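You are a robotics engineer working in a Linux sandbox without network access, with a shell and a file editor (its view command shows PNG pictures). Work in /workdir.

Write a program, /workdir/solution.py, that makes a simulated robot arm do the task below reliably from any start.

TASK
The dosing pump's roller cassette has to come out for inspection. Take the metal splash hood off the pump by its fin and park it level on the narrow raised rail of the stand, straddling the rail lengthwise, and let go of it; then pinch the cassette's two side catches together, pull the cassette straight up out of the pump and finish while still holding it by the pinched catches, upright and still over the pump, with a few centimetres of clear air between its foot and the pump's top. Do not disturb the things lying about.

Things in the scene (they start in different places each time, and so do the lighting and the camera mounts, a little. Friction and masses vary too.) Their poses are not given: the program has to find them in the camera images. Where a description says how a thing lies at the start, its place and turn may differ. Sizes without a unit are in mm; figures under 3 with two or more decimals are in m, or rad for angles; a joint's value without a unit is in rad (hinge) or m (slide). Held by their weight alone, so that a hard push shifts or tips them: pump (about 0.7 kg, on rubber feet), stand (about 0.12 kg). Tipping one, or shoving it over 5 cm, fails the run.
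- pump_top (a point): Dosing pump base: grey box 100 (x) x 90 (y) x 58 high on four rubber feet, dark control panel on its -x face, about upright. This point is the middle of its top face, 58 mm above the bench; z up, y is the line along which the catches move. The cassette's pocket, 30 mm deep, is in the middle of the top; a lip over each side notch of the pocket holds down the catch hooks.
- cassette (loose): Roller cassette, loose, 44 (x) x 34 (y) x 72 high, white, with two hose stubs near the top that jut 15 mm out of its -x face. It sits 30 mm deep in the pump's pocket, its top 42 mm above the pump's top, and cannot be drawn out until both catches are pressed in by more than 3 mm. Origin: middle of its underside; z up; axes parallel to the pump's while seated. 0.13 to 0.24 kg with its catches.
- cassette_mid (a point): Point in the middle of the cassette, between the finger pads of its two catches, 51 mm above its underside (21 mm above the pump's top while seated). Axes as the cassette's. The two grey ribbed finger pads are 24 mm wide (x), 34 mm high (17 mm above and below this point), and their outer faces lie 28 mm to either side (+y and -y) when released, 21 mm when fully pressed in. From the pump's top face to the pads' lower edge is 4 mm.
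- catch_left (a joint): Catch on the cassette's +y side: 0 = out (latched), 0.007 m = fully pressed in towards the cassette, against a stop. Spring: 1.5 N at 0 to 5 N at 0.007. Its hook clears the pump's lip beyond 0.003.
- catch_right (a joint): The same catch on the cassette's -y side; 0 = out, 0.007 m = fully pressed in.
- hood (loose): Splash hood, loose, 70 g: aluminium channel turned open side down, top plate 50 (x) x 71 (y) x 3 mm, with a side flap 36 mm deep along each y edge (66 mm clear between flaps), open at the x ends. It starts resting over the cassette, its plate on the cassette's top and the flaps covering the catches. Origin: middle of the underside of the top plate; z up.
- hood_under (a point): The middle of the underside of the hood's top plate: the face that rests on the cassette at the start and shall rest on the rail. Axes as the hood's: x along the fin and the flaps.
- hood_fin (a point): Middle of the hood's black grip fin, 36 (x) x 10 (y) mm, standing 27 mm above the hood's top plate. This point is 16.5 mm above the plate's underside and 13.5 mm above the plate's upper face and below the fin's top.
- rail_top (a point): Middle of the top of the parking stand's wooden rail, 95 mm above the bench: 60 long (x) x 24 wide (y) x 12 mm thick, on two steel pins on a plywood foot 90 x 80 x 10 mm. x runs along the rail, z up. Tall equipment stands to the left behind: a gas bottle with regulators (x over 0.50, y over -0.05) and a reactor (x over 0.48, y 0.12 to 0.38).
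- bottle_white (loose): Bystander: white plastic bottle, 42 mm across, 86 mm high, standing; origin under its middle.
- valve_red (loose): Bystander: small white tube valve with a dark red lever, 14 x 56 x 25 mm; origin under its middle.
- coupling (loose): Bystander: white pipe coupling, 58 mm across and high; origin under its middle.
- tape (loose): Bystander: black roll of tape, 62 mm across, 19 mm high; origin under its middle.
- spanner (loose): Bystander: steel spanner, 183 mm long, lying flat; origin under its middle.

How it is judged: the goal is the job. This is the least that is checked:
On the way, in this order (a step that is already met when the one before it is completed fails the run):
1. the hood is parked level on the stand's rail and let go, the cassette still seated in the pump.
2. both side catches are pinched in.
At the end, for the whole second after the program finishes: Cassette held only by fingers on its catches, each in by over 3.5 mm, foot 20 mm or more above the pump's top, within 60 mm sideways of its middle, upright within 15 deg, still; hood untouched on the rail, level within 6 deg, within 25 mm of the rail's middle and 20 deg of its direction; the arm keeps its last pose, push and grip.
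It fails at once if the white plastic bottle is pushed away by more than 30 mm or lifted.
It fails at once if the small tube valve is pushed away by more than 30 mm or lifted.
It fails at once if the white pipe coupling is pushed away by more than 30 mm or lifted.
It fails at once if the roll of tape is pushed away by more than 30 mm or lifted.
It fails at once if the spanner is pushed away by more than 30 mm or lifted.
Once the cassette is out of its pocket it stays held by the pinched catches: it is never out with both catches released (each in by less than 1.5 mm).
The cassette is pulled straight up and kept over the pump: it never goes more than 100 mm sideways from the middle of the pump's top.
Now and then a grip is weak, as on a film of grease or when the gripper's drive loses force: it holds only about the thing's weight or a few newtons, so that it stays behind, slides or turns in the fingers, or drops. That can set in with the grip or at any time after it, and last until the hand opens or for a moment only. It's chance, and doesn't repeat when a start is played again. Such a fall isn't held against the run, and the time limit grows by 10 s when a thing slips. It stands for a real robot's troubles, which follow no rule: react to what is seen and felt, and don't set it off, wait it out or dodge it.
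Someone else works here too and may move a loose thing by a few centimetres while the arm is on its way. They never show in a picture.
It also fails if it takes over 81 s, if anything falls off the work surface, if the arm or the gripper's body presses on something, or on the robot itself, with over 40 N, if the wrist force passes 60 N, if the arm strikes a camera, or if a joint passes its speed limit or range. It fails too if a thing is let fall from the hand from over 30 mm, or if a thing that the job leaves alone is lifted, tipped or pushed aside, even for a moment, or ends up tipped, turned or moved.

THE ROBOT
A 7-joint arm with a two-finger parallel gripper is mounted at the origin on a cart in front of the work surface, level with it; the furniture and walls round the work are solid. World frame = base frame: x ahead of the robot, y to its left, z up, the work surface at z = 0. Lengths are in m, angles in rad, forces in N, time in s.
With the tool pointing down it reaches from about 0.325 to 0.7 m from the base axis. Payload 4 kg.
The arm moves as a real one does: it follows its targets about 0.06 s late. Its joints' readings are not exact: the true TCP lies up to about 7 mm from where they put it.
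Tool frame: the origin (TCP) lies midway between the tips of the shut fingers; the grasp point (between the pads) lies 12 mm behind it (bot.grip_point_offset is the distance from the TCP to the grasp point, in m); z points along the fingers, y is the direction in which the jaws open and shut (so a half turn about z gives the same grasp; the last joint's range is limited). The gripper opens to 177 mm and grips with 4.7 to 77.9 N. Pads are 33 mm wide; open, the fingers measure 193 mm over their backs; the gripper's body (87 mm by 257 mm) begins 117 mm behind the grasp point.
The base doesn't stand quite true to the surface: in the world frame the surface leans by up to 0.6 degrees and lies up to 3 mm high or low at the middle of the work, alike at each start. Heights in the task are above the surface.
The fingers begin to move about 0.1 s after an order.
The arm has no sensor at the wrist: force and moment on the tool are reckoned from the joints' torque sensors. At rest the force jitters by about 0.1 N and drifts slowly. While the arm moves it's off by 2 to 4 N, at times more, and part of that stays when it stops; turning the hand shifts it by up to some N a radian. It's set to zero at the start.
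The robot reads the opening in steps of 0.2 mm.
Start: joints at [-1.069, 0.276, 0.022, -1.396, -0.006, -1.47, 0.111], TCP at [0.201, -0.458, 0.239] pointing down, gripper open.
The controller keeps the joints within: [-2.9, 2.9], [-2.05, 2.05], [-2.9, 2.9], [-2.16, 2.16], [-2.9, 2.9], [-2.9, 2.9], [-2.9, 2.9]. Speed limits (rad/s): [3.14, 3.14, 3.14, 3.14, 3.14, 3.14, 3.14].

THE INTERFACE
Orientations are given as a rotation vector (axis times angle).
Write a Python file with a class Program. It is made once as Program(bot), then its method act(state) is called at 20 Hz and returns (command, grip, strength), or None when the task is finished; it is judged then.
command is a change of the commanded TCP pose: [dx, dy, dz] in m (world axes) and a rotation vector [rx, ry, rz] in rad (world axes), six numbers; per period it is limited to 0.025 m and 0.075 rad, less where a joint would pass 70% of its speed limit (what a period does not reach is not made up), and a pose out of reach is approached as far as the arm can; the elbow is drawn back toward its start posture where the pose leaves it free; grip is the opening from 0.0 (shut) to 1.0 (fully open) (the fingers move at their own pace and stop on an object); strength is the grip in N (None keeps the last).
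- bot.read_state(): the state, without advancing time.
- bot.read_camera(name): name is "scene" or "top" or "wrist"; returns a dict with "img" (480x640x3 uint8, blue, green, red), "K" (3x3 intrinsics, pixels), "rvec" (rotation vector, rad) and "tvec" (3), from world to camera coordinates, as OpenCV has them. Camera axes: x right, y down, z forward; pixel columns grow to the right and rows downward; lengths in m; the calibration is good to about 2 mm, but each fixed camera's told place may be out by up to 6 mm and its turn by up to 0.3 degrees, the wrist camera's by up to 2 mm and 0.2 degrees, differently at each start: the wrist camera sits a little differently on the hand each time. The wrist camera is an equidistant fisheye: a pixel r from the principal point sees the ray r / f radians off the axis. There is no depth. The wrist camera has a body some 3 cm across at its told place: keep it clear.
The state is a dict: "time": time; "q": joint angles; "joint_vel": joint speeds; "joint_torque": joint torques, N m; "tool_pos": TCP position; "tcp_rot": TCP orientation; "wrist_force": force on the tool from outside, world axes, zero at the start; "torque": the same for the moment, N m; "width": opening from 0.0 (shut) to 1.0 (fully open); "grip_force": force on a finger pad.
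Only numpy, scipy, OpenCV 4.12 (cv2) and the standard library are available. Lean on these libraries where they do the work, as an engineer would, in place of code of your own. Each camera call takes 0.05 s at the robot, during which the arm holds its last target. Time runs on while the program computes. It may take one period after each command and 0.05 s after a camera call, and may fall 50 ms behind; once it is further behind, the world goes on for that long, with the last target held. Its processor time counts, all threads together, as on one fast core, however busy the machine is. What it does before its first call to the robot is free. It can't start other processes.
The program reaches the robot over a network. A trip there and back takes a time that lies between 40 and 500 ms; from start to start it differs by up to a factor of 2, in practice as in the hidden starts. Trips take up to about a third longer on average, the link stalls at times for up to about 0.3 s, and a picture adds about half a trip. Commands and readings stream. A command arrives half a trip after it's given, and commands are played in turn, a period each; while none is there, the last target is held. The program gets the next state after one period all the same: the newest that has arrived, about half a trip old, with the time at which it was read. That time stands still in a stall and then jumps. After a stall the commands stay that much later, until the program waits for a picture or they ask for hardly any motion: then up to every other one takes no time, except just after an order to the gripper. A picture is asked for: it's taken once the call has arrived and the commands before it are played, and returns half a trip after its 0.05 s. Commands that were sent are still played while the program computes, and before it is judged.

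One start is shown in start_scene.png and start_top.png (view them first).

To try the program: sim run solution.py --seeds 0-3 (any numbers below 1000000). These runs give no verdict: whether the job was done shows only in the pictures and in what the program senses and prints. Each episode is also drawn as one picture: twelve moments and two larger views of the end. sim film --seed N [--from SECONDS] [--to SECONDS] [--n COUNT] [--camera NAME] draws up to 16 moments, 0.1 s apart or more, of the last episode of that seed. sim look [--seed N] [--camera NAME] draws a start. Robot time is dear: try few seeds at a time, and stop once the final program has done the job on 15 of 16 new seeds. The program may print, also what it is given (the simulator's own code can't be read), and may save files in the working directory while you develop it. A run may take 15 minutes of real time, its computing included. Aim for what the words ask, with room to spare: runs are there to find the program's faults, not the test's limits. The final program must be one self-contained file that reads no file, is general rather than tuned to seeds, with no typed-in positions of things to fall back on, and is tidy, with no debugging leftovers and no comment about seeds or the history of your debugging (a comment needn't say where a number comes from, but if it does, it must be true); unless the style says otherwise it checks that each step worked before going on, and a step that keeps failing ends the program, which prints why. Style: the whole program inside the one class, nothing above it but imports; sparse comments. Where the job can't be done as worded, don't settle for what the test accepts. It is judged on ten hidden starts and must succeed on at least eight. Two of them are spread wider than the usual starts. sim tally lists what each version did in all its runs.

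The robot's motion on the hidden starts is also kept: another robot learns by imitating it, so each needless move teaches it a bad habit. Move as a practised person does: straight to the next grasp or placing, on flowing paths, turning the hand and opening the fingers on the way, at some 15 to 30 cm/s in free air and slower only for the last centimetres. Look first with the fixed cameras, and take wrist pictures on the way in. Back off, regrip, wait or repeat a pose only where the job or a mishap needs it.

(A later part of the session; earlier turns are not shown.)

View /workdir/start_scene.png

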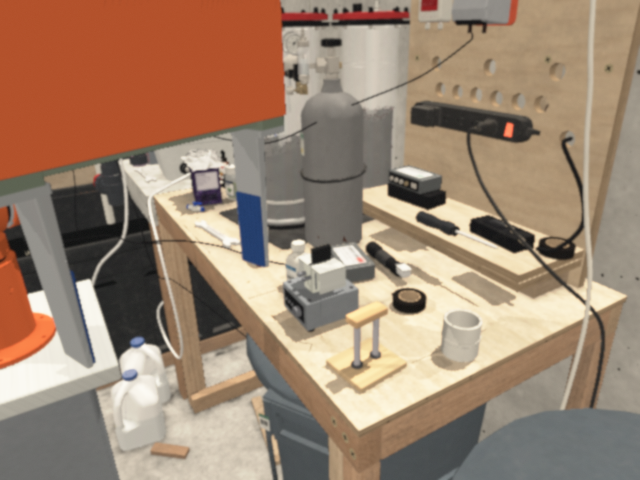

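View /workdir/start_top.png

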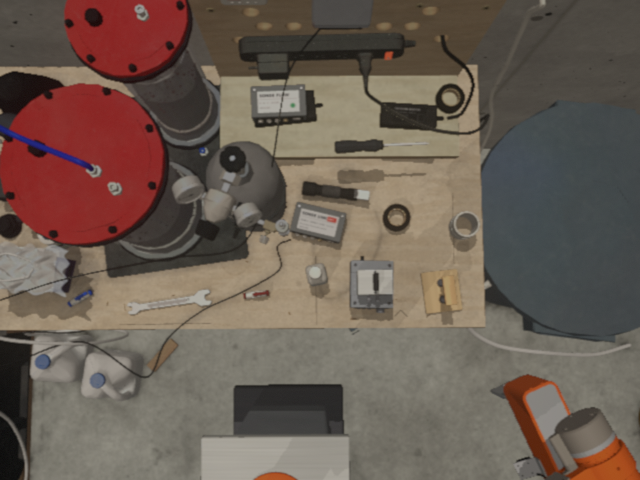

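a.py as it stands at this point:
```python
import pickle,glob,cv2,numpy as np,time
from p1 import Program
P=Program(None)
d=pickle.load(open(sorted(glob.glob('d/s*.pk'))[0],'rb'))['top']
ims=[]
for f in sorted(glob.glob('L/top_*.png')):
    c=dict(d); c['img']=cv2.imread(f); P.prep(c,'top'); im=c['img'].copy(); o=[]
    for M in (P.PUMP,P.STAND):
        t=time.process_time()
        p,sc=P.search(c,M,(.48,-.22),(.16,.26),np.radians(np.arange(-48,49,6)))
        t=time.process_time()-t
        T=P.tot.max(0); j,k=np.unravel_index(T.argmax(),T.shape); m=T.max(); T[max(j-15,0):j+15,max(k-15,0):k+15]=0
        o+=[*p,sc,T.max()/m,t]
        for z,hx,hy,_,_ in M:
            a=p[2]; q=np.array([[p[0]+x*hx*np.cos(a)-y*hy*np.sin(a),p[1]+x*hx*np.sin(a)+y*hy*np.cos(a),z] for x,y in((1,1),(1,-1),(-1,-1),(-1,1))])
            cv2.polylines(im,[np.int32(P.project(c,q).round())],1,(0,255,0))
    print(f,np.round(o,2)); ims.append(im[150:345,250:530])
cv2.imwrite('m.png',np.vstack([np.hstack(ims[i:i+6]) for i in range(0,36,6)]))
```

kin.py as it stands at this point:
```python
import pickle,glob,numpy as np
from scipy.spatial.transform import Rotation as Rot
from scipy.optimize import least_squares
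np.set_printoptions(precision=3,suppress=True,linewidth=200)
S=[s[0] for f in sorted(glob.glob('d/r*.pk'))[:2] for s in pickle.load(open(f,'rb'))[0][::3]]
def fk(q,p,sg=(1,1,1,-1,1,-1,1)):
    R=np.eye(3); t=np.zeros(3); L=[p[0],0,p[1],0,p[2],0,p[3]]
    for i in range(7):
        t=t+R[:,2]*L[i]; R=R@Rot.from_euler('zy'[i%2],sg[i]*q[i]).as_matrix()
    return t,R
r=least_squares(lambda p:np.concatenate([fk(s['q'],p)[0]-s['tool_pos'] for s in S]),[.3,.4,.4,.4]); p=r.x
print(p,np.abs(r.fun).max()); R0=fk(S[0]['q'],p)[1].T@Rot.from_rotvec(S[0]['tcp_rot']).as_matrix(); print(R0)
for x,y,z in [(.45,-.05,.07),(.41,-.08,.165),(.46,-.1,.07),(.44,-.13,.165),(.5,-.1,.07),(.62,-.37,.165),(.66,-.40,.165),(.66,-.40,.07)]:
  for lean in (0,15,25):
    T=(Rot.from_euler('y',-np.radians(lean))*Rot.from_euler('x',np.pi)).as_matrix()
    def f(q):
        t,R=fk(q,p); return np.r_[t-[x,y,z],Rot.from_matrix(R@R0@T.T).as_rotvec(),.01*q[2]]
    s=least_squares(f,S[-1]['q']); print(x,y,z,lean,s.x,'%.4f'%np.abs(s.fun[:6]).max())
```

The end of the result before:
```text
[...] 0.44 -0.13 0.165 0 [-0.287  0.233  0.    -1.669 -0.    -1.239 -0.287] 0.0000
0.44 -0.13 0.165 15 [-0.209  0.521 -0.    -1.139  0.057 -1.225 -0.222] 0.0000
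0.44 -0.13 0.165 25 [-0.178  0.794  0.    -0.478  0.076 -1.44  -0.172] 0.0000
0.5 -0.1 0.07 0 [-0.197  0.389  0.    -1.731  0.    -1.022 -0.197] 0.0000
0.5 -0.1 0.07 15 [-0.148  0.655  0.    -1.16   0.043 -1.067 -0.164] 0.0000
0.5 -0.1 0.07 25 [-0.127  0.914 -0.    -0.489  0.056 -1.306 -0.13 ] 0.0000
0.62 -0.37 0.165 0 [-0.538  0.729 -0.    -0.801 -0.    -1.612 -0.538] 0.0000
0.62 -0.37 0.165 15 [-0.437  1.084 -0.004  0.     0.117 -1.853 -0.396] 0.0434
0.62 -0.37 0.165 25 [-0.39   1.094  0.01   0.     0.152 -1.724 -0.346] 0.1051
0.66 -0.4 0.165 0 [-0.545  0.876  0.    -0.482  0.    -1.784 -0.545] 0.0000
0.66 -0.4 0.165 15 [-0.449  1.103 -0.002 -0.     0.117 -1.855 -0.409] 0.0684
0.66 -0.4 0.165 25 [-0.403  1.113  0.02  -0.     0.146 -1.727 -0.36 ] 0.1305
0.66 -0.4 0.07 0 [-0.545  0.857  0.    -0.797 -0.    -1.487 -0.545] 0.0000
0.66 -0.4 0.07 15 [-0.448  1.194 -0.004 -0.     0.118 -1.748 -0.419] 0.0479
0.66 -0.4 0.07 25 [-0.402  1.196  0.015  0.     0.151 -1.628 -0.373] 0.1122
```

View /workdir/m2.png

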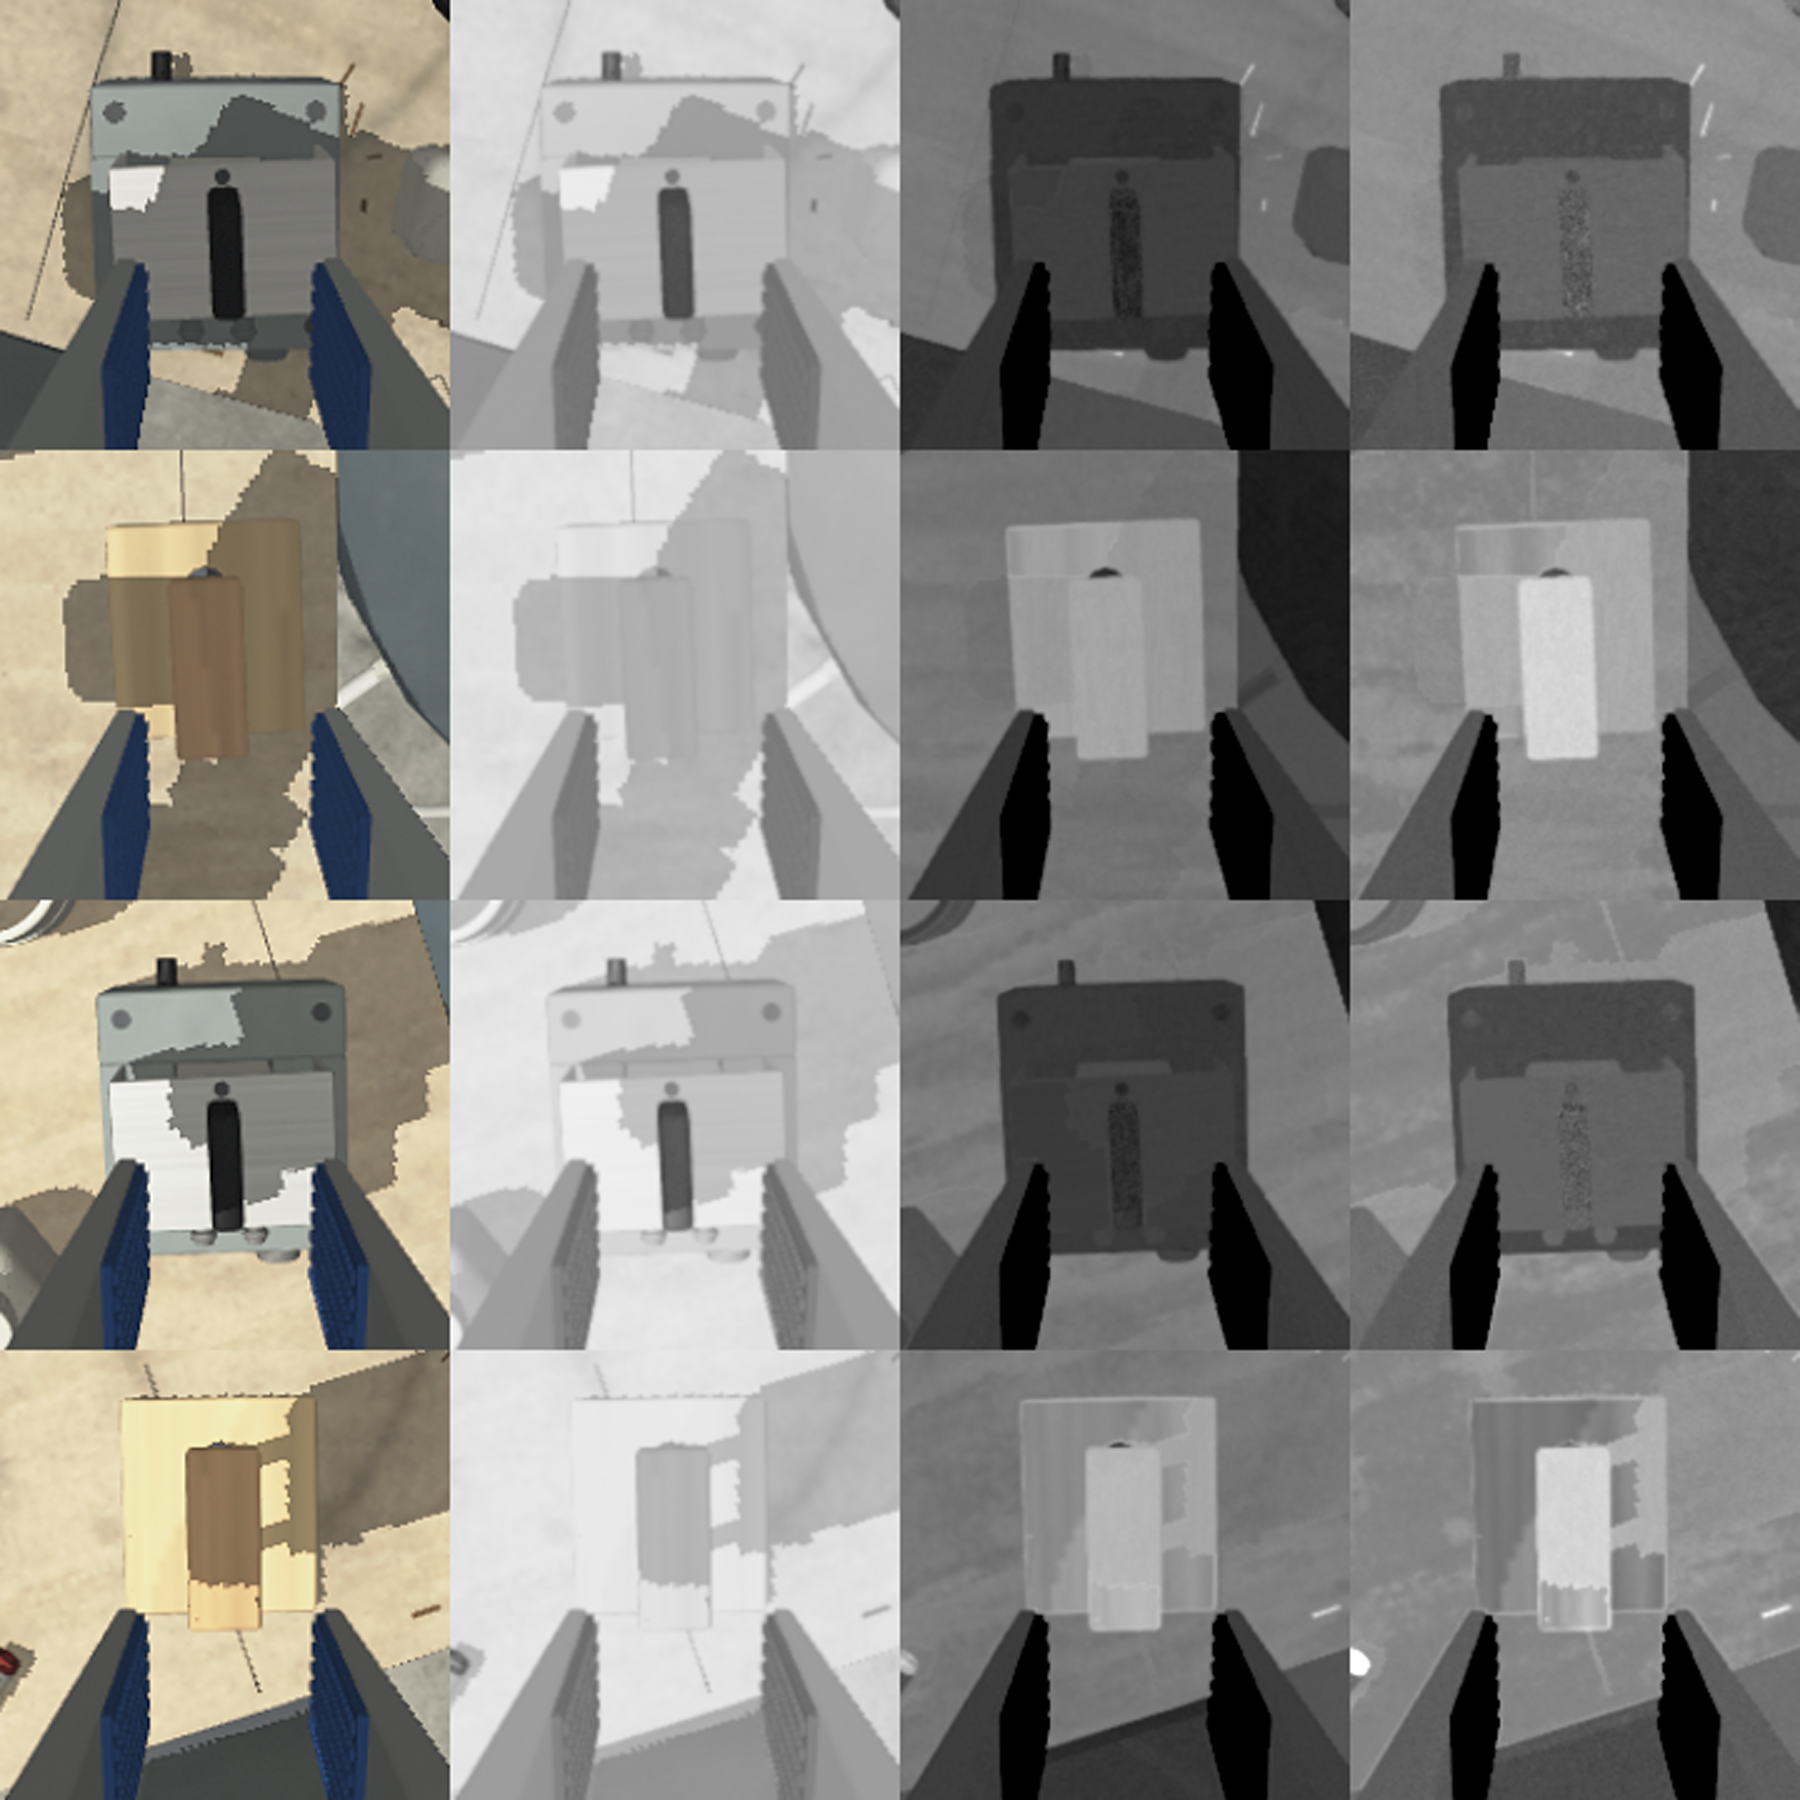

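```bash
cd /workdir; python3 - <<'E'
s=open('kin.py').read()
s=s.replace("L=[p[0],0,p[1],0,p[2],0,p[3]]","L=np.array([[0,0,p[0]],[0,0,0],[0,0,p[1]],[p[3],0,0],[p[4],p[6],p[2]],[p[5],0,0],[p[7],p[8],.40]])").replace("R[:,2]*L[i]","R@L[i]").replace("[.3,.4,.4,.4]","[.3,.4,.4,0,0,0,0,0,0]")
open('kin.py','w').write(s)
E
python3 kin.py
```

```text
[ 0.157  0.474  0.369 -0.004  0.016 -0.077 -0.044 -0.002 -0.009] 0.006318565928661757
[[-1. -0. -0.]
 [ 0. -1.  0.]
 [-0.  0.  1.]]
0.45 -0.05 0.07 0 [ 0.007  0.233 -0.    -1.915 -0.    -0.994  0.007] 0.0000
0.45 -0.05 0.07 15 [ 0.009  0.039 -0.    -2.186 -0.004 -0.655  0.012] 0.0000
0.45 -0.05 0.07 25 [ 0.009 -0.071 -0.    -2.367 -0.01  -0.41   0.017] 0.0000
0.41 -0.08 0.165 0 [-0.065  0.102  0.    -1.807 -0.    -1.233 -0.065] 0.0000
0.41 -0.08 0.165 15 [-0.08  -0.109  0.    -2.052  0.026 -0.937 -0.092] 0.0000
0.41 -0.08 0.165 25 [-0.091 -0.241 -0.    -2.218  0.057 -0.73  -0.125] 0.0000
0.46 -0.1 0.07 0 [-0.1    0.268  0.    -1.868 -0.    -1.006 -0.1  ] 0.0000
0.46 -0.1 0.07 15 [-0.118  0.08   0.    -2.14   0.05  -0.662 -0.153] 0.0000
0.46 -0.1 0.07 25 [-0.124 -0.025 -0.    -2.32   0.129 -0.417 -0.23 ] 0.0000
0.44 -0.13 0.165 0 [-0.171  0.188 -0.    -1.706  0.    -1.248 -0.171] 0.0000
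0.44 -0.13 0.165 15 [-0.206 -0.014  0.    -1.965  0.066 -0.935 -0.238] 0.0000
0.44 -0.13 0.165 25 [-0.23  -0.135 -0.    -2.136  0.147 -0.72  -0.32 ] 0.0000
0.5 -0.1 0.07 0 [-0.093  0.345  0.    -1.76   0.    -1.037 -0.093] 0.0000
0.5 -0.1 0.07 15 [-0.108  0.158 -0.    -2.05   0.045 -0.674 -0.139] 0.0000
0.5 -0.1 0.07 25 [-0.112  0.056 -0.    -2.238  0.117 -0.416 -0.208] 0.0000
0.62 -0.37 0.165 0 [-0.464  0.859 -0.    -0.619 -0.    -1.663 -0.464] 0.0000
0.62 -0.37 0.165 15 [-0.521  0.581  0.    -1.163  0.14  -1.173 -0.56 ] 0.0000
0.62 -0.37 0.165 25 [-0.558  0.463 -0.    -1.409  0.287 -0.913 -0.693] 0.0000
0.66 -0.4 0.165 0 [-0.453  1.115 -0.298 -0.14   0.282 -1.886 -0.497] 0.0138
0.66 -0.4 0.165 15 [-0.53   0.717  0.    -0.924  0.137 -1.277 -0.555] 0.0000
0.66 -0.4 0.165 25 [-0.566  0.577 -0.    -1.224  0.276 -0.983 -0.678] 0.0000
0.66 -0.4 0.07 0 [-0.476  1.005  0.    -0.582  0.    -1.555 -0.476] 0.0000
0.66 -0.4 0.07 15 [-0.528  0.726  0.    -1.162  0.153 -1.032 -0.592] 0.0000
0.66 -0.4 0.07 25 [-0.56   0.619 -0.    -1.408  0.33  -0.766 -0.759] 0.0000
```

```bash
cd /workdir; cat > solution.py <<'E'
import cv2
import numpy as np
from numpy.lib.stride_tricks import sliding_window_view
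from scipy.ndimage import map_coordinates
from scipy.spatial.transform import RigidTransform as Pose
from scipy.spatial.transform import Rotation as Rot


class Program:
    DT, STROKE = 0.05, 0.177
    FAST, NEAR, SLOW = 0.26, 0.12, 0.03
    TRAVEL_Z = 0.158
    UP = np.array([0.0, 0.0, 1.0])

    # Boxes: half length, half width, bottom, top, weights on (brightness, yellowness, redness)
    # of the step from outside to inside, and whether the sign of that step is known.
    BASE = (0.050, 0.045, 0.006, 0.058, (0, -2, -3), True)
    PLATE = (0.025, 0.0355, 0.0, 0.003, (0.6, 2, 8), False)
    FIN = (0.018, 0.005, 0.003, 0.030, (-1, 0, 0), True)
    FOOT = (0.045, 0.040, 0.0, 0.010, (0, 4, 0), True)
    RAIL = (0.030, 0.012, 0.083, 0.095, (0, 2, 5), True)
    BODY = (0.022, 0.017, 0.070, 0.072, (0.6, 2, 8), False)
    PUMP, HOOD, STAND, CASSETTE = [BASE], [PLATE, FIN], [FOOT, RAIL], [BODY]
    HOODED_PUMP = [BASE, (*PLATE[:2], 0.100, 0.103, *PLATE[4:]), (*FIN[:2], 0.103, 0.130, *FIN[4:])]

    def __init__(self, bot):
        cv2.setNumThreads(1)
        self.bot = bot
        self.grip, self.strength = 1.0, 25.0
        self.steps = self.job()

    def act(self, state):
        self.state = state
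        try:
            return next(self.steps), self.grip, self.strength
        except StopIteration:
            return None
        except RuntimeError as error:
            print("Stopped:", error)
            return None

    # ---- geometry

    @staticmethod
    def upright(x, y, z, yaw=0.0):
        return Pose.from_components([x, y, z], Rot.from_euler("z", yaw))

    @staticmethod
    def yaw(pose):
        m = pose.as_matrix()
        return np.arctan2(-m[0, 1], m[1, 1])

    @staticmethod
    def hand(height, lean):
        return Pose.from_components([0, 0, height], Rot.from_euler("xy", [np.pi, -lean]))

    def tool(self):
        return Pose.from_components(self.state["tool_pos"], Rot.from_rotvec(self.state["tcp_rot"]))

    def width(self):
        return self.state["width"] * self.STROKE

    def lean(self, a, b):
        need = 0.0
        for t in np.linspace(0, 1, 9):
            x, y, _ = (1 - t) * a.translation + t * b.translation
            yaw = (1 - t) * self.yaw(a) + t * self.yaw(b)
            front = self.upright(x, y, 0, yaw).apply([[0.044, s, 0] for s in np.linspace(-0.13, 0.13, 14)])
            overlap = np.where(front[:, 1] > -0.075, front[:, 0] - 0.51, 0).max()
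            need = max(need, np.arctan(overlap / 0.185), (np.hypot(x, y) - 0.66) / 0.3)
        return min(need, 0.35)

    # ---- vision

    def look(self, name):
        view = self.bot.read_camera(name)
        self.state = self.bot.read_state()
        self.target = self.tool()
        return self.prepare(view, name)

    def prepare(self, view, name):
        view["fisheye"] = name == "wrist"
        view["R"] = cv2.Rodrigues(np.array(view["rvec"], float))[0]
        log = cv2.LUT(view["img"], np.log(np.arange(256, dtype=np.float32) + 8))
        mix = np.float32([[1 / 3, 1 / 3, 1 / 3], [-1, 0.5, 0.5], [0, -1, 1]])
        view["colour"] = cv2.GaussianBlur(cv2.transform(log, mix), (0, 0), 0.7)
        view["free"] = np.ones(log.shape[:2], np.uint8)
        if view["fisheye"]:
            tool, half = self.tool(), self.width() / 2
            for side in (-1, 1):
                self.cover(view, tool.apply([[x * a, side * (half + y * b), z] for x in (-1, 1) for y in (0, 1)
                                             for a, b, z in ((0.013, 0.008, 0), (0.018, 0.012, -0.03), (0.02, 0.03, -0.13))]))
            self.cover(view, tool.apply([[x, y, -0.129] for x in (-0.044, 0.044) for y in (-0.13, 0, 0.13)]))
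        return view

    @staticmethod
    def project(view, points):
        p = points @ view["R"].T + view["tvec"]
        r = np.hypot(p[..., 0], p[..., 1]) + 1e-9
        scale = np.arctan2(r, p[..., 2]) / r if view["fisheye"] else 1 / p[..., 2]
        return p[..., :2] * scale[..., None] * view["K"][0, 0] + view["K"][:2, 2]

    @staticmethod
    def corners(box):
        return np.array([[x * box[0], y * box[1], z] for x in (-1, 1) for y in (-1, 1) for z in box[2:4]])

    def cover(self, view, points):
        hull = cv2.convexHull(np.int32(self.project(view, points).round()))
        cv2.fillConvexPoly(view["free"], hull, 0)
        cv2.polylines(view["free"], [hull], True, 0, 5)

    @staticmethod
    def outline(box, step):
        """Points round a box's outline and the outward normal at each."""
        points, normals = [], []
        for normal in np.array([[1.0, 0, 0], [0, 1, 0], [-1, 0, 0], [0, -1, 0]]):
            half = np.array([box[0], box[1], 0])
            along = np.abs(normal[[1, 0, 2]]) * half
            count = max(2, int(2 * along.sum() / step))
            points.append(normal * half + np.outer(np.linspace(-1, 1, count + 2)[1:-1], along) + [0, 0, box[3]])
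            normals.append(np.tile(normal, (count, 1)))
        return np.vstack(points), np.vstack(normals)

    @staticmethod
    def contrast(box, step):
        return step @ np.float32(box[4]) if box[5] else np.linalg.norm(step * np.float32(box[4]), axis=-1)

    def search(self, view, model, guess, reach, turn, cell=0.002):
        """Best upright pose of a model on a grid about a guess, by its outlines' contrast."""
        x0, y0, z0 = guess.translation
        nx, ny = (np.broadcast_to(reach, 2) / cell).astype(int)
        yaws = self.yaw(guess) + np.linspace(-turn, turn, 2 * int(turn / 0.08) + 1)
        score = np.zeros((len(yaws), 2 * ny + 1, 2 * nx + 1), np.float32)
        for box in model:
            rim = int(np.hypot(*box[:2]) / cell) + 2
            x, y = np.meshgrid(x0 + cell * np.arange(-nx - rim, nx + rim + 1), y0 + cell * np.arange(-ny - rim, ny + rim + 1))
            pixels = np.float32(self.project(view, np.dstack([x, y, np.full_like(x, z0 + box[3])])))
            plan = cv2.remap(view["colour"], pixels, None, cv2.INTER_LINEAR)
            free = cv2.remap(view["free"], pixels, None, cv2.INTER_NEAREST)
            gx, gy = cv2.Sobel(plan, -1, 1, 0, scale=0.25), cv2.Sobel(plan, -1, 0, 1, scale=0.25)
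            points, normals = self.outline(box, 0.007)
            for i, yaw in enumerate(yaws):
                c, s = np.cos(yaw), np.sin(yaw)
                if i % 3 == 0:
                    ca, sa = np.float32([np.cos(yaw + 0.08), np.sin(yaw + 0.08)])
                    u, v = self.contrast(box, ca * gx + sa * gy), self.contrast(box, ca * gy - sa * gx)
                    norm = free / (np.hypot(u, v) + 0.2)
                    maps = [-u, -v, u, v] if box[5] else [u - v, v - u] * 2
                    maps = np.array([cv2.GaussianBlur(m * norm, (3, 3), 0.7) for m in maps])
                    windows = sliding_window_view(maps, score.shape[1:], axis=(1, 2))
                col, row = (points[:, :2] @ [[c, s], [-s, c]] / cell + rim).round().astype(int).T
                side = np.argmax(normals[:, :2] @ [[1, 0, -1, 0], [0, 1, 0, -1]], axis=1)
                score[i] += windows[side, row, col].mean(0) / len(model)
        i, row, col = np.unravel_index(score.argmax(), score.shape)
        return self.upright(x0 + (col - nx) * cell, y0 + (row - ny) * cell, z0, yaws[i]), score.max()

    def fit(self, view, model, start, spread, ranges=(4, 3, 2)):
        """Fit a model's outlines to the picture's edges. spread: how far the start may be out in
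        x, y, z, roll, pitch, yaw. Returns the pose and the share of its outline that was found."""
        def moved(p):
            return start * Pose.from_components(p[:3], Rot.from_rotvec(p[3:]))

        p, spread = np.zeros(6), np.array(spread)
        for limit in ranges:
            pose = moved(p)
            eye = pose.inv().apply(-view["R"].T @ view["tvec"])
            offsets = np.arange(-limit - 1, limit + 1.1, 0.5)
            rows = []
            for k, box in enumerate(model):
                points, normals = self.outline(box, 0.003)
                points[((eye - points) * normals).sum(1) > 0, 2] = box[2]
                pixels = self.project(view, pose.apply(points))
                along = self.project(view, pose.apply(points + 1e-3 * np.cross(normals, self.UP))) - pixels
                inward = along[:, ::-1] * [-1, 1] / np.linalg.norm(along, axis=1, keepdims=True)
                mask = dict(view, free=view["free"].copy())
                for other in model[k + 1:]:
                    self.cover(mask, pose.apply(self.corners(other)))
                seen = map_coordinates(mask["free"], pixels.T[::-1], order=0) > 0
                line = np.float32(pixels[:, None] + offsets[:, None] * inward[:, None])
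                profile = cv2.remap(view["colour"], line, None, cv2.INTER_LINEAR)
                edge = self.contrast(box, profile[:, 2:] - profile[:, :-2])
                peak = edge[:, 1:-1].argmax(1) + 1
                a, b, c = np.take_along_axis(edge, peak[:, None] + [-1, 0, 1], 1).T
                found = (b > 0.05) & (b >= a) & (b >= c)
                shift = offsets[peak + 1] + 0.25 * np.clip((c - a) / np.maximum(2 * b - a - c, 1e-6), -1, 1)
                rows.append(np.c_[points, inward, (pixels * inward).sum(1) + shift, found][seen])
            rows = np.vstack(rows)
            points, inward, goal, found = rows[:, :3], rows[:, 3:5], rows[:, 5], rows[:, 6]
            if len(rows) < 12:
                return start, 0.0

            def misses(p):
                return (self.project(view, moved(p).apply(points)) * inward).sum(1) - goal

            miss = misses(p)
            slope = np.column_stack([misses(p + 1e-5 * e) - miss for e in np.eye(6)]) / 1e-5
            step = np.zeros(6)
            for scale in (limit, limit / 2, limit / 4, limit / 4):
                weighted = slope.T * found / (1 + ((miss + slope @ step) / scale) ** 2)
                step = -np.linalg.solve(weighted @ slope + np.diag(spread ** -2), weighted @ miss + p / spread ** 2)
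            p = p + step
        self.note(view, model, moved(p), rows, misses(p))
        return moved(p), np.mean(found * (np.abs(misses(p)) < 1))

    def note(self, *a):
        pass

    # ---- motion

    def move(self, *legs, stop=None):
        """Follow (pose, speed) legs with rounded corners. Returns False if stop() cut it short."""
        steps, last = [], self.target
        for pose, speed in legs:
            change = np.r_[pose.translation - last.translation, (pose.rotation * last.rotation.inv()).as_rotvec()]
            count = int(max(np.linalg.norm(change[:3]) / speed, np.linalg.norm(change[3:]) / 1.0) / self.DT) + 1
            steps += [change / count] * count
            last = pose
        window = np.hanning(8)[1:-1]
        for step in np.apply_along_axis(np.convolve, 0, steps, window / window.sum()):
            if stop and stop():
                return False
            yield from self.send(step)
        return True

    def send(self, step):
        self.target = Pose.from_components(self.target.translation + step[:3], Rot.from_rotvec(step[3:]) * self.target.rotation)
        yield step

    def hold(self, n):
        for _ in range(n):
            yield np.zeros(6)

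    def at(self, pose, z):
        return Pose.from_components([*pose.translation[:2], z], pose.rotation)

    def job(self):
        LEVEL = [0.01, 0.01, 0.004, 0.005, 0.005, 0.1]
        view = self.look("top")
        bench = self.upright(0.52, -0.22, 0)
        pump, a = self.search(view, self.HOODED_PUMP, bench, (0.16, 0.26), 0.8, 0.003)
        stand, b = self.search(view, self.STAND, bench, (0.16, 0.26), 0.8, 0.003)
        pump, c = self.fit(view, self.HOODED_PUMP, pump, [0.01, 0.01, 1e-4, 1e-4, 1e-4, 0.1], (2, 2))
        stand, d = self.fit(view, self.STAND, stand, [0.01, 0.01, 1e-4, 1e-4, 1e-4, 0.1], (2, 2))
        lean = self.lean(pump, stand)
        print("top", a, b, c, d, "lean", lean)
        self.grip = 0.04 / self.STROKE
        yield from self.move((pump * self.hand(self.TRAVEL_Z, lean), self.FAST))
        view = self.look("wrist")
        pump, a = self.search(view, self.HOODED_PUMP, pump, 0.06, 0.4)
        pump, b = self.fit(view, self.HOODED_PUMP, pump, LEVEL)
        hood, c = self.fit(view, self.HOOD, pump * self.upright(0, 0, 0.1), [0.005, 0.005, 0.002, 0.005, 0.005, 0.1])
        print("pump", a, b, c)
        held = self.hand(0.011, lean)
        grasp = hood * held
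        yield from self.move((self.at(grasp, 0.14), self.NEAR), (grasp, 0.08))
        self.grip = 0.0
        yield from self.hold(14)
        over = stand * self.upright(-0.04, 0, 0) * self.hand(self.TRAVEL_Z, lean)
        yield from self.move((self.at(grasp, self.TRAVEL_Z + 0.004), self.NEAR), (over, self.FAST))
        view = self.look("wrist")
        hood, a = self.fit(view, self.HOOD, self.tool() * held.inv(), [0.005, 0.005, 0.004, 0.005, 0.02, 0.02])
        self.cover(view, hood.apply(self.corners((0.025, 0.0355, -0.036, 0.003))))
        stand, b = self.search(view, self.STAND, stand, 0.06, 0.4)
        stand, c = self.fit(view, self.STAND, stand, LEVEL)
        now = hood.inv() * self.tool()
        print("stand", a, b, c, (now * held.inv()).translation, (now * held.inv()).rotation.as_rotvec())
        place = stand * self.upright(0, 0, 0.095) * now
        z = place.translation[2]
        yield from self.move((self.at(place, z + 0.025), self.NEAR), (self.at(place, z + 0.005), 0.08))
        yield from self.hold(4)
        f0 = self.state["wrist_force"][2]
        yield from self.move((self.at(place, z - 0.005), 0.005), stop=lambda: self.state["wrist_force"][2] > f0 + 4)
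        yield from self.hold(4)
        self.look("wrist")
        self.grip = 0.076 / self.STROKE
        yield from self.hold(6)
        lean = min(self.lean(pump, pump), 0.2)
        yield from self.move((self.at(place, 0.15), self.NEAR), (pump * self.hand(0.14, lean), self.FAST))
        view = self.look("wrist")
        pump, a = self.fit(view, self.PUMP, pump, LEVEL)
        cassette, b = self.fit(view, self.CASSETTE, pump * self.upright(0, 0, 0.028), [0.005, 0.005, 0.002, 0.005, 0.005, 0.05])
        print("cassette", a, b)
        grasp = cassette * self.hand(0.042, lean)
        yield from self.move((self.at(grasp, 0.11), self.NEAR), (grasp, 0.08))
        self.grip = 0.0
        yield from self.hold(16)
        self.look("wrist")
        if self.width() < 0.045:
            yield from self.move((grasp * Pose.from_translation(grasp.rotation.inv().apply([0, 0, 0.068])), 0.08))
        yield from self.hold(6)
        self.look("wrist")
        yield from self.hold(6)
E
cat > tail.py <<'E'

import pickle, os
_P=Program
class Program(_P):
    def __init__(s,bot):
        s.log=[]; s.pics=[]; s.fits=[]
        super().__init__(bot)
    def act(s,st):
        try: r=super().act(st)
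        except Exception:
            import traceback; print(traceback.format_exc()); r=None
        s.log.append((st,s.target.translation,s.grip))
        if r is None: pickle.dump((s.log,s.pics,s.fits),open('/workdir/d/e%03d.pk'%len(os.listdir('/workdir/d')),'wb')); print('saved',len(os.listdir('/workdir/d'))-1)
        return r
    def prepare(s,v,n):
        s.pics.append((n,dict(v),s.state)); v=super().prepare(v,n); v['id']=len(s.pics)-1; return v
    def fit(s,view,model,*a,**k):
        p,q=super().fit(view,model,*a,**k)
        s.fits.append((view['id'],model,p.as_matrix(),q)); return p,q
E
cat > go.sh <<'E'
#!/bin/bash
cat solution.py tail.py $2 > dev.py; sim run dev.py --seeds $1
E
chmod +x go.sh
cat > a.py <<'E'
import pickle,glob,cv2,numpy as np,time
from solution import *
np.set_printoptions(precision=4,suppress=True,linewidth=200)
P=Program(None)
d=pickle.load(open(sorted(glob.glob('d/s*.pk'))[0],'rb'))['top']
for f in sorted(glob.glob('L/top_*.png'))[:36:3]:
    c=dict(d); c['img']=cv2.imread(f); t=time.process_time(); P.prepare(c,'top'); o=[]
    for M in (P.HOODED_PUMP,P.STAND):
        p,sc=P.search(c,M,P.upright(.52,-.22,0),(.16,.26),.8,.003)
        p,q=P.fit(c,M,p,[0.01, 0.01, 1e-4, 1e-4, 1e-4, 0.1], (2, 2))
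        o+=[*p.translation[:2],P.yaw(p),sc,q]
    print(f,np.round(o,2),time.process_time()-t)
for f in sorted(glob.glob('d/r*.pk')):
    log,pics=pickle.load(open(f,'rb'))
    for i,M in ((1,P.HOODED_PUMP),(2,P.HOODED_PUMP),(3,P.STAND)):
        t=time.process_time()
        P.state=pics[i][2]; c=P.prepare(dict(pics[i][1]),'wrist'); T=P.tool()
        p,sc=P.search(c,M,P.upright(*T.translation[:2],0,P.yaw(T*P.hand(0,0))),.06,.4)
        p,q=P.fit(c,M,p,[0.01, 0.01, 0.004, 0.005, 0.005, 0.1])
        print(p.translation,p.rotation.as_rotvec(),sc,q,time.process_time()-t)
E
python3 a.py
```

```text
L/top_100.png [ 0.62 -0.33 -0.1   0.56  0.6   0.46 -0.09 -0.08  0.49  0.87] 0.438684847
L/top_103.png [ 0.49 -0.23  0.34  0.53  0.83  0.45 -0.15  0.33  0.33  0.54] 0.454808613
L/top_106.png [ 0.44 -0.2   0.11  0.61  0.8   0.5  -0.34 -0.29  0.59  0.92] 0.40848348199999984
L/top_109.png [ 0.56 -0.33 -0.32  0.58  0.78  0.44 -0.22  0.17  0.52  0.95] 0.41825933400000004
L/top_112.png [ 0.54 -0.37  0.25  0.56  0.71  0.49 -0.14 -0.24  0.6   1.  ] 0.4832708600000002
L/top_115.png [ 0.55 -0.23  0.04  0.55  0.79  0.46 -0.34 -0.07  0.61  0.98] 0.40213203600000025
L/top_118.png [ 0.48 -0.12 -0.3   0.55  0.68  0.51 -0.35 -0.34  0.64  0.92] 0.3876249139999999
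L/top_121.png [ 0.54 -0.29 -0.28  0.57  0.56  0.45 -0.08  0.07  0.48  0.83] 0.40808612400000044
L/top_124.png [ 0.44 -0.05  0.2   0.53  0.57  0.48 -0.33  0.08  0.58  0.98] 0.46032151200000015
L/top_127.png [ 0.5  -0.26  0.01  0.55  0.76  0.5  -0.38 -0.08  0.59  0.87] 0.42934670199999925
L/top_130.png [ 0.53 -0.19 -0.25  0.57  0.81  0.49 -0.29  0.23  0.6   0.84] 0.457379768
L/top_133.png [ 0.49 -0.26  0.11  0.52  0.7   0.49 -0.1   0.09  0.45  0.91] 0.39498548999999983
[ 0.4735 -0.1492 -0.0042] [0.0094 0.0099 0.3389] 0.2827028 0.5245901639344263 0.12315818200000006
[ 0.4735 -0.1492 -0.0031] [0.0122 0.0099 0.3353] 0.2736283 0.5952380952380952 0.11961407099999999
[ 0.5454 -0.4012 -0.0059] [ 0.0092 -0.0021  0.0304] 0.32780018 1.0 0.08834485800000014
[ 0.5607 -0.3542 -0.005 ] [-0.0058 -0.0048 -0.2744] 0.2849543 0.9827586206896551 0.10855466699999994
[ 0.5808 -0.3601 -0.0059] [-0.005   0.0011 -0.2787] 0.30023423 0.43636363636363634 0.10863138400000061
[ 0.4789 -0.096  -0.001 ] [ 0.009  -0.0033 -0.3024] 0.43272293 1.0 0.08792164400000058
```

```bash
cd /workdir; cat > ov.py <<'E'
import cv2,numpy as np
from solution import *
P=Program(None)
def draw(v,items,S=4,W=100,H=95,c=None):
    if c is None: c=P.project(v,items[0][1].apply([0,0,items[0][0][-1][3]]))
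    c=np.clip(np.int32(c),[W,H],[640-W,480-H]); o=c-[W,H]
    im=v['img'].copy(); 
    im=cv2.resize(im[o[1]:o[1]+2*H,o[0]:o[0]+2*W],None,fx=S,fy=S,interpolation=cv2.INTER_CUBIC)
    m=cv2.resize(v['free'][o[1]:o[1]+2*H,o[0]:o[0]+2*W],None,fx=S,fy=S,interpolation=cv2.INTER_NEAREST)
    cv2.drawContours(im,cv2.findContours(1-m,cv2.RETR_LIST,cv2.CHAIN_APPROX_NONE)[0],-1,(255,255,0))
    for (model,pose),col in zip(items,[(0,255,0),(0,0,255),(255,0,255),(0,255,255)]*3):
        eye=pose.inv().apply(-v['R'].T@v['tvec'])
        for b in model:
            p,n=P.outline(b,.003); p[((eye-p)*n).sum(1)>0,2]=b[2]
            for u in (P.project(v,pose.apply(p))-o+.5)*S-.5: cv2.circle(im,tuple(np.int32(u.round())),1,col,-1)
    return im
def sheet(ims,n,f='m.png'):
    ims=ims+[ims[0]*0]*(-len(ims)%n)
    cv2.imwrite(f,np.vstack([np.hstack(ims[i:i+n]) for i in range(0,len(ims),n)]))
E
cat > a.py <<'E'
import pickle,glob
from ov import *
ims=[]
for f in sorted(glob.glob('d/r*.pk')):
    log,pics=pickle.load(open(f,'rb'))
    for i,M in ((1,P.HOODED_PUMP),(2,P.HOODED_PUMP),(3,P.STAND)):
        P.state=pics[i][2]; c=P.prepare(dict(pics[i][1]),'wrist'); T=P.tool()
        p0,sc=P.search(c,M,P.upright(*T.translation[:2],0,P.yaw(T*P.hand(0,0))),.06,.4)
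        p,q=P.fit(c,M,p0,[0.01, 0.01, 0.004, 0.005, 0.005, 0.1])
        print(p0.translation,p.translation,sc,q,(T.inv().apply(-c['R'].T@c['tvec'])*1e3).round(1))
        ims.append(draw(c,[(M,p),(M,p0)],S=3))
sheet(ims,3)
E
python3 a.py
```

View /workdir/m.png

```text
[ 0.47783175 -0.14868133  0.        ] [ 0.47345752 -0.14921946 -0.00418407] 0.2827028 0.5245901639344263 [  69.2   -4.5 -224.5]
[ 0.47811688 -0.14933366  0.        ] [ 0.47349532 -0.14915269 -0.00313307] 0.2736283 0.5952380952380952 [  68.6   -2.4 -224.2]
[ 0.54721482 -0.40107257  0.        ] [ 0.54541212 -0.4011693  -0.00587679] 0.32780018 1.0 [  65.7    1.4 -223.8]
[ 0.56336713 -0.35484168  0.        ] [ 0.56070357 -0.35420237 -0.00497144] 0.2849543 0.9827586206896551 [  69.1   -3.6 -223.7]
[ 0.57992085 -0.35983939  0.        ] [ 0.58079311 -0.36009468 -0.0059275 ] 0.30023423 0.43636363636363634 [  68.9   -2.7 -224.4]
[ 0.48167078 -0.0979257   0.        ] [ 0.47892035 -0.09600112 -0.00104177] 0.43272293 1.0 [  69.3   -3.3 -224.3]
```

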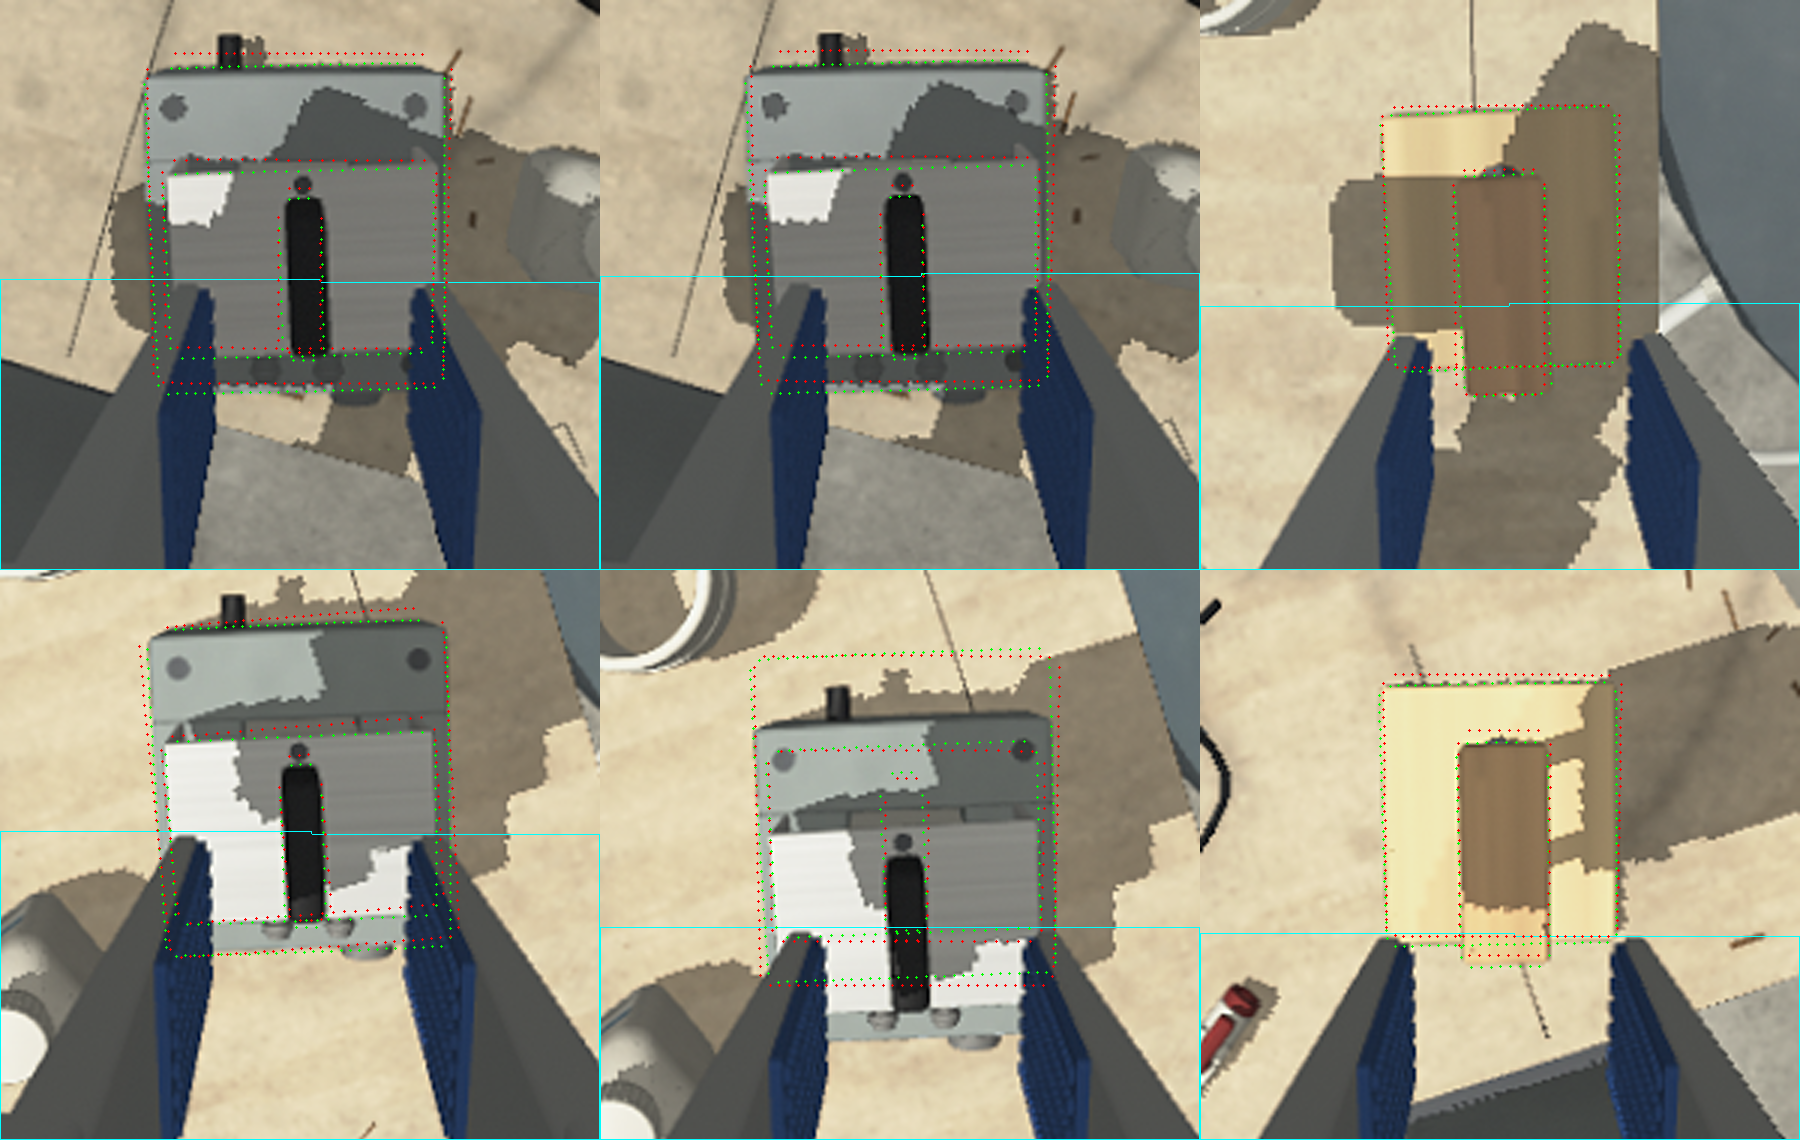

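```bash
cd /workdir; python3 - <<'E'
s=open('solution.py').read()
s=s.replace('''        self.state = self.bot.read_state()
        self.target = self.tool()
        return self.prepare(view, name)
''','''        self.state = self.bot.read_state()
        view = self.prepare(view, name)
        if name == "wrist":
            self.target = view["tool"]
        return view

    def calibrate(self, view):
        """Find the camera's place on the resting hand; the blue pads show its sideways error."""
        camera = Pose.from_components(view["tvec"], Rot.from_rotvec(view["rvec"]))
        self.mount = camera * self.tool()
        blue, green, red = cv2.split(np.float32(view["img"]))
        rows, cols = np.nonzero((blue > 1.5 * red + 8) & (blue > 1.2 * green + 8))
        pixels, errors = np.c_[cols, rows], []
        lens = dict(view, fisheye=True, R=self.mount.rotation.as_matrix(), tvec=self.mount.translation)
        for side in (-1, 1):
            pad = self.project(lens, np.array([0, side * self.width() / 2, -0.03]))
            near = pixels[np.linalg.norm(pixels - pad, axis=1) < 70]
            errors.append(near.mean(0) - pad)
        print("cal", errors, np.mean(errors, 0))
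        self.sideways = 0.0
''')
s=s.replace('''            tool, half = self.tool(), self.width() / 2
''','''            tool = Pose.from_components(view["tvec"], Rot.from_matrix(view["R"])).inv() * self.mount
            view["tool"], view["tvec"] = tool, view["tvec"] + [self.sideways, 0, 0]
            half = self.width() / 2
''')
s=s.replace('''            self.cover(view, tool.apply([[x, y, -0.129] for x in (-0.044, 0.044) for y in (-0.13, 0, 0.13)]))
''','''            for y in np.arange(-0.13, 0.12, 0.02):
                self.cover(view, tool.apply([[x, y + dy, -0.129] for x in (-0.044, 0.044) for dy in (0, 0.02)]))
''')
s=s.replace('''    def outline(box, step):
        """Points round a box's outline and the outward normal at each."""''','''    def outline(box, step, eye):
        """Points on a box's silhouette as seen from above by eye, and the outward normal at each."""''')
s=s.replace('''            points.append(normal * half + np.outer(np.linspace(-1, 1, count + 2)[1:-1], along) + [0, 0, box[3]])
''','''            z = box[2] if normal @ (eye - normal * half) > 0 else box[3]
            points.append(normal * half + np.outer(np.linspace(-1, 1, count + 2)[1:-1], along) + [0, 0, z])
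''')
s=s.replace('''            points, normals = self.outline(box, 0.007)
''','''            points, normals = self.outline(box, 0.007, eye)
            points += (eye - points) * (box[3] - points[:, 2:]) / (eye[2] - points[:, 2:])
''')
s=s.replace('''        for box in model:
            rim = int(np.hypot(*box[:2]) / cell) + 2''','''        eye = guess.inv().apply(-view["R"].T @ view["tvec"])
        for box in model:
            rim = int(np.hypot(*box[:2]) / cell) + 2''')
s=s.replace('''            rim = int(np.hypot(*box[:2]) / cell) + 2
''','''            points, normals = self.outline(box, 0.007, eye)
            points += (eye - points) * (box[3] - points[:, 2:]) / (eye[2] - points[:, 2:])
            rim = int(np.hypot(*points.T[:2]).max() / cell) + 2
''').replace('''scale=0.25)
            points, normals = self.outline(box, 0.007, eye)
            points += (eye - points) * (box[3] - points[:, 2:]) / (eye[2] - points[:, 2:])
''','''scale=0.25)
''')
s=s.replace('''self.outline(box, 0.003)
                points[((eye - points) * normals).sum(1) > 0, 2] = box[2]
''','''self.outline(box, 0.003, eye)
''')
s=s.replace('''        view = self.look("top")
''','''        self.calibrate(self.bot.read_camera("wrist"))
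        self.target = self.tool()
        view = self.look("top")
''')
s=s.replace('''        pump, b = self.fit(view, self.HOODED_PUMP, pump, LEVEL)
        hood, c = self.fit(view, self.HOOD, pump * self.upright(0, 0, 0.1), [0.005, 0.005, 0.002, 0.005, 0.005, 0.1])
''','''        hood, c = self.fit(view, self.HOOD, pump * self.upright(0, 0, 0.1), LEVEL, (6, 4, 2))
        self.cover(view, hood.apply(self.corners(self.PLATE)))
        pump, b = self.fit(view, self.PUMP, pump, LEVEL, (6, 4, 2))
''')
s=s.replace('self.tool() * held.inv()','view["tool"] * held.inv()').replace('hood.inv() * self.tool()','hood.inv() * view["tool"]')
open('solution.py','w').write(s)
s=open('ov.py').read()
s=s.replace("p,n=P.outline(b,.003); p[((eye-p)*n).sum(1)>0,2]=b[2]","p,n=P.outline(b,.003,eye)")
open('ov.py','w').write(s)
s=open('tail.py').read()
s=s.replace("(s.log,s.pics,s.fits)","(s.log,s.pics,s.fits,s.mount.as_matrix(),s.sideways)")
open('tail.py','w').write(s)
E
cat > show.py <<'E'
import pickle,glob,sys
from ov import *
np.set_printoptions(precision=1,suppress=True,linewidth=200)
ims=[]
for n in sys.argv[1:]:
    log,pics,fits,m,P.sideways=pickle.load(open('d/e%03d.pk'%int(n),'rb')); P.mount=Pose.from_matrix(m)
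    for i,(name,v,st) in enumerate(pics):
        P.state=st; v=P.prepare(dict(v),name)
        it=[(f[1],Pose.from_matrix(f[2])) for f in fits if f[0]==i]
        for f in fits:
            if f[0]==i: print(n,i,name,f[1][0][:2],f[2][:3,3]*1e3,Rot.from_matrix(f[2][:3,:3]).as_rotvec(degrees=True),'%.2f'%f[3])
        if name=='wrist': ims.append(draw(v,it,S=2,W=110,H=100,c=(318,255)) )
sheet(ims,4)
E
cat > lg.py <<'E'
import pickle,sys,numpy as np
np.set_printoptions(precision=1,suppress=True,linewidth=200,floatmode='fixed')
log=pickle.load(open('d/e%03d.pk'%int(sys.argv[1]),'rb'))[0]
a,b=(float(x) for x in sys.argv[2:4])
for st,p,g in log:
    if a<=st['time']<=b: print('%.2f'%st['time'],p*1e3,st['tool_pos']*1e3,st['wrist_force'],'g%.0f w%.1f f%.1f'%(g*177,st['width']*177,st['grip_force']))
E
./go.sh 0,118
```

```text
seed 0: ran (16.49 s, 0.07 s of it while the program computed)
  peaks (forces smoothed over 0.04 s; joint_speed as a share of its limit): {'wrist_N': 9.41, 'joint_speed': 0.24}
  printed:
    cal [array([-13.4531241 ,  10.49333674]), array([14.74016302,  9.35388968])] [0.64351946 9.92361321]
    top 0.5987365 0.639202 0.7268292682926829 0.9084507042253521 lean 0.05052351385700667
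    pump 0.2904972 0.9824561403508771 1.0
    stand 0.9142857142857143 0.41937014 1.0 [-0.00019195  0.00020421  0.00071036] [-3.97475149e-05  1.99432222e-04 -6.56630909e-03]
    cassette 0.9705882352941176 0.5217391304347826
    saved 6
seed 118: ran (17.9 s, 0.09 s of it while the program computed)
  peaks (forces smoothed over 0.04 s; joint_speed as a share of its limit): {'wrist_N': 11.08, 'joint_speed': 0.21}; upsets: ['stand was moved 15 mm at 5.5 s']
  printed:
    cal [array([-14.6898868 ,   6.35508823]), array([12.39144373,  6.93544417])] [-1.14922154  6.6452662 ]
    top 0.5428324 0.6467236 0.8088235294117647 0.9294871794871795 lean 0.2272526098327121
    pump 0.2552452 0.9811320754716981 0.88
    stand 0.9722222222222222 0.29637027 1.0 [-0.00056203 -0.0010161   0.00221463] [-0.0002081   0.01143645  0.00273041]
    cassette 0.9827586206896551 0.9473684210526315
    saved 7
seed 0 drawn, picture: /workdir/pics/film_8_0.png
seed 118 drawn, picture: /workdir/pics/film_8_118.png
2 run
```

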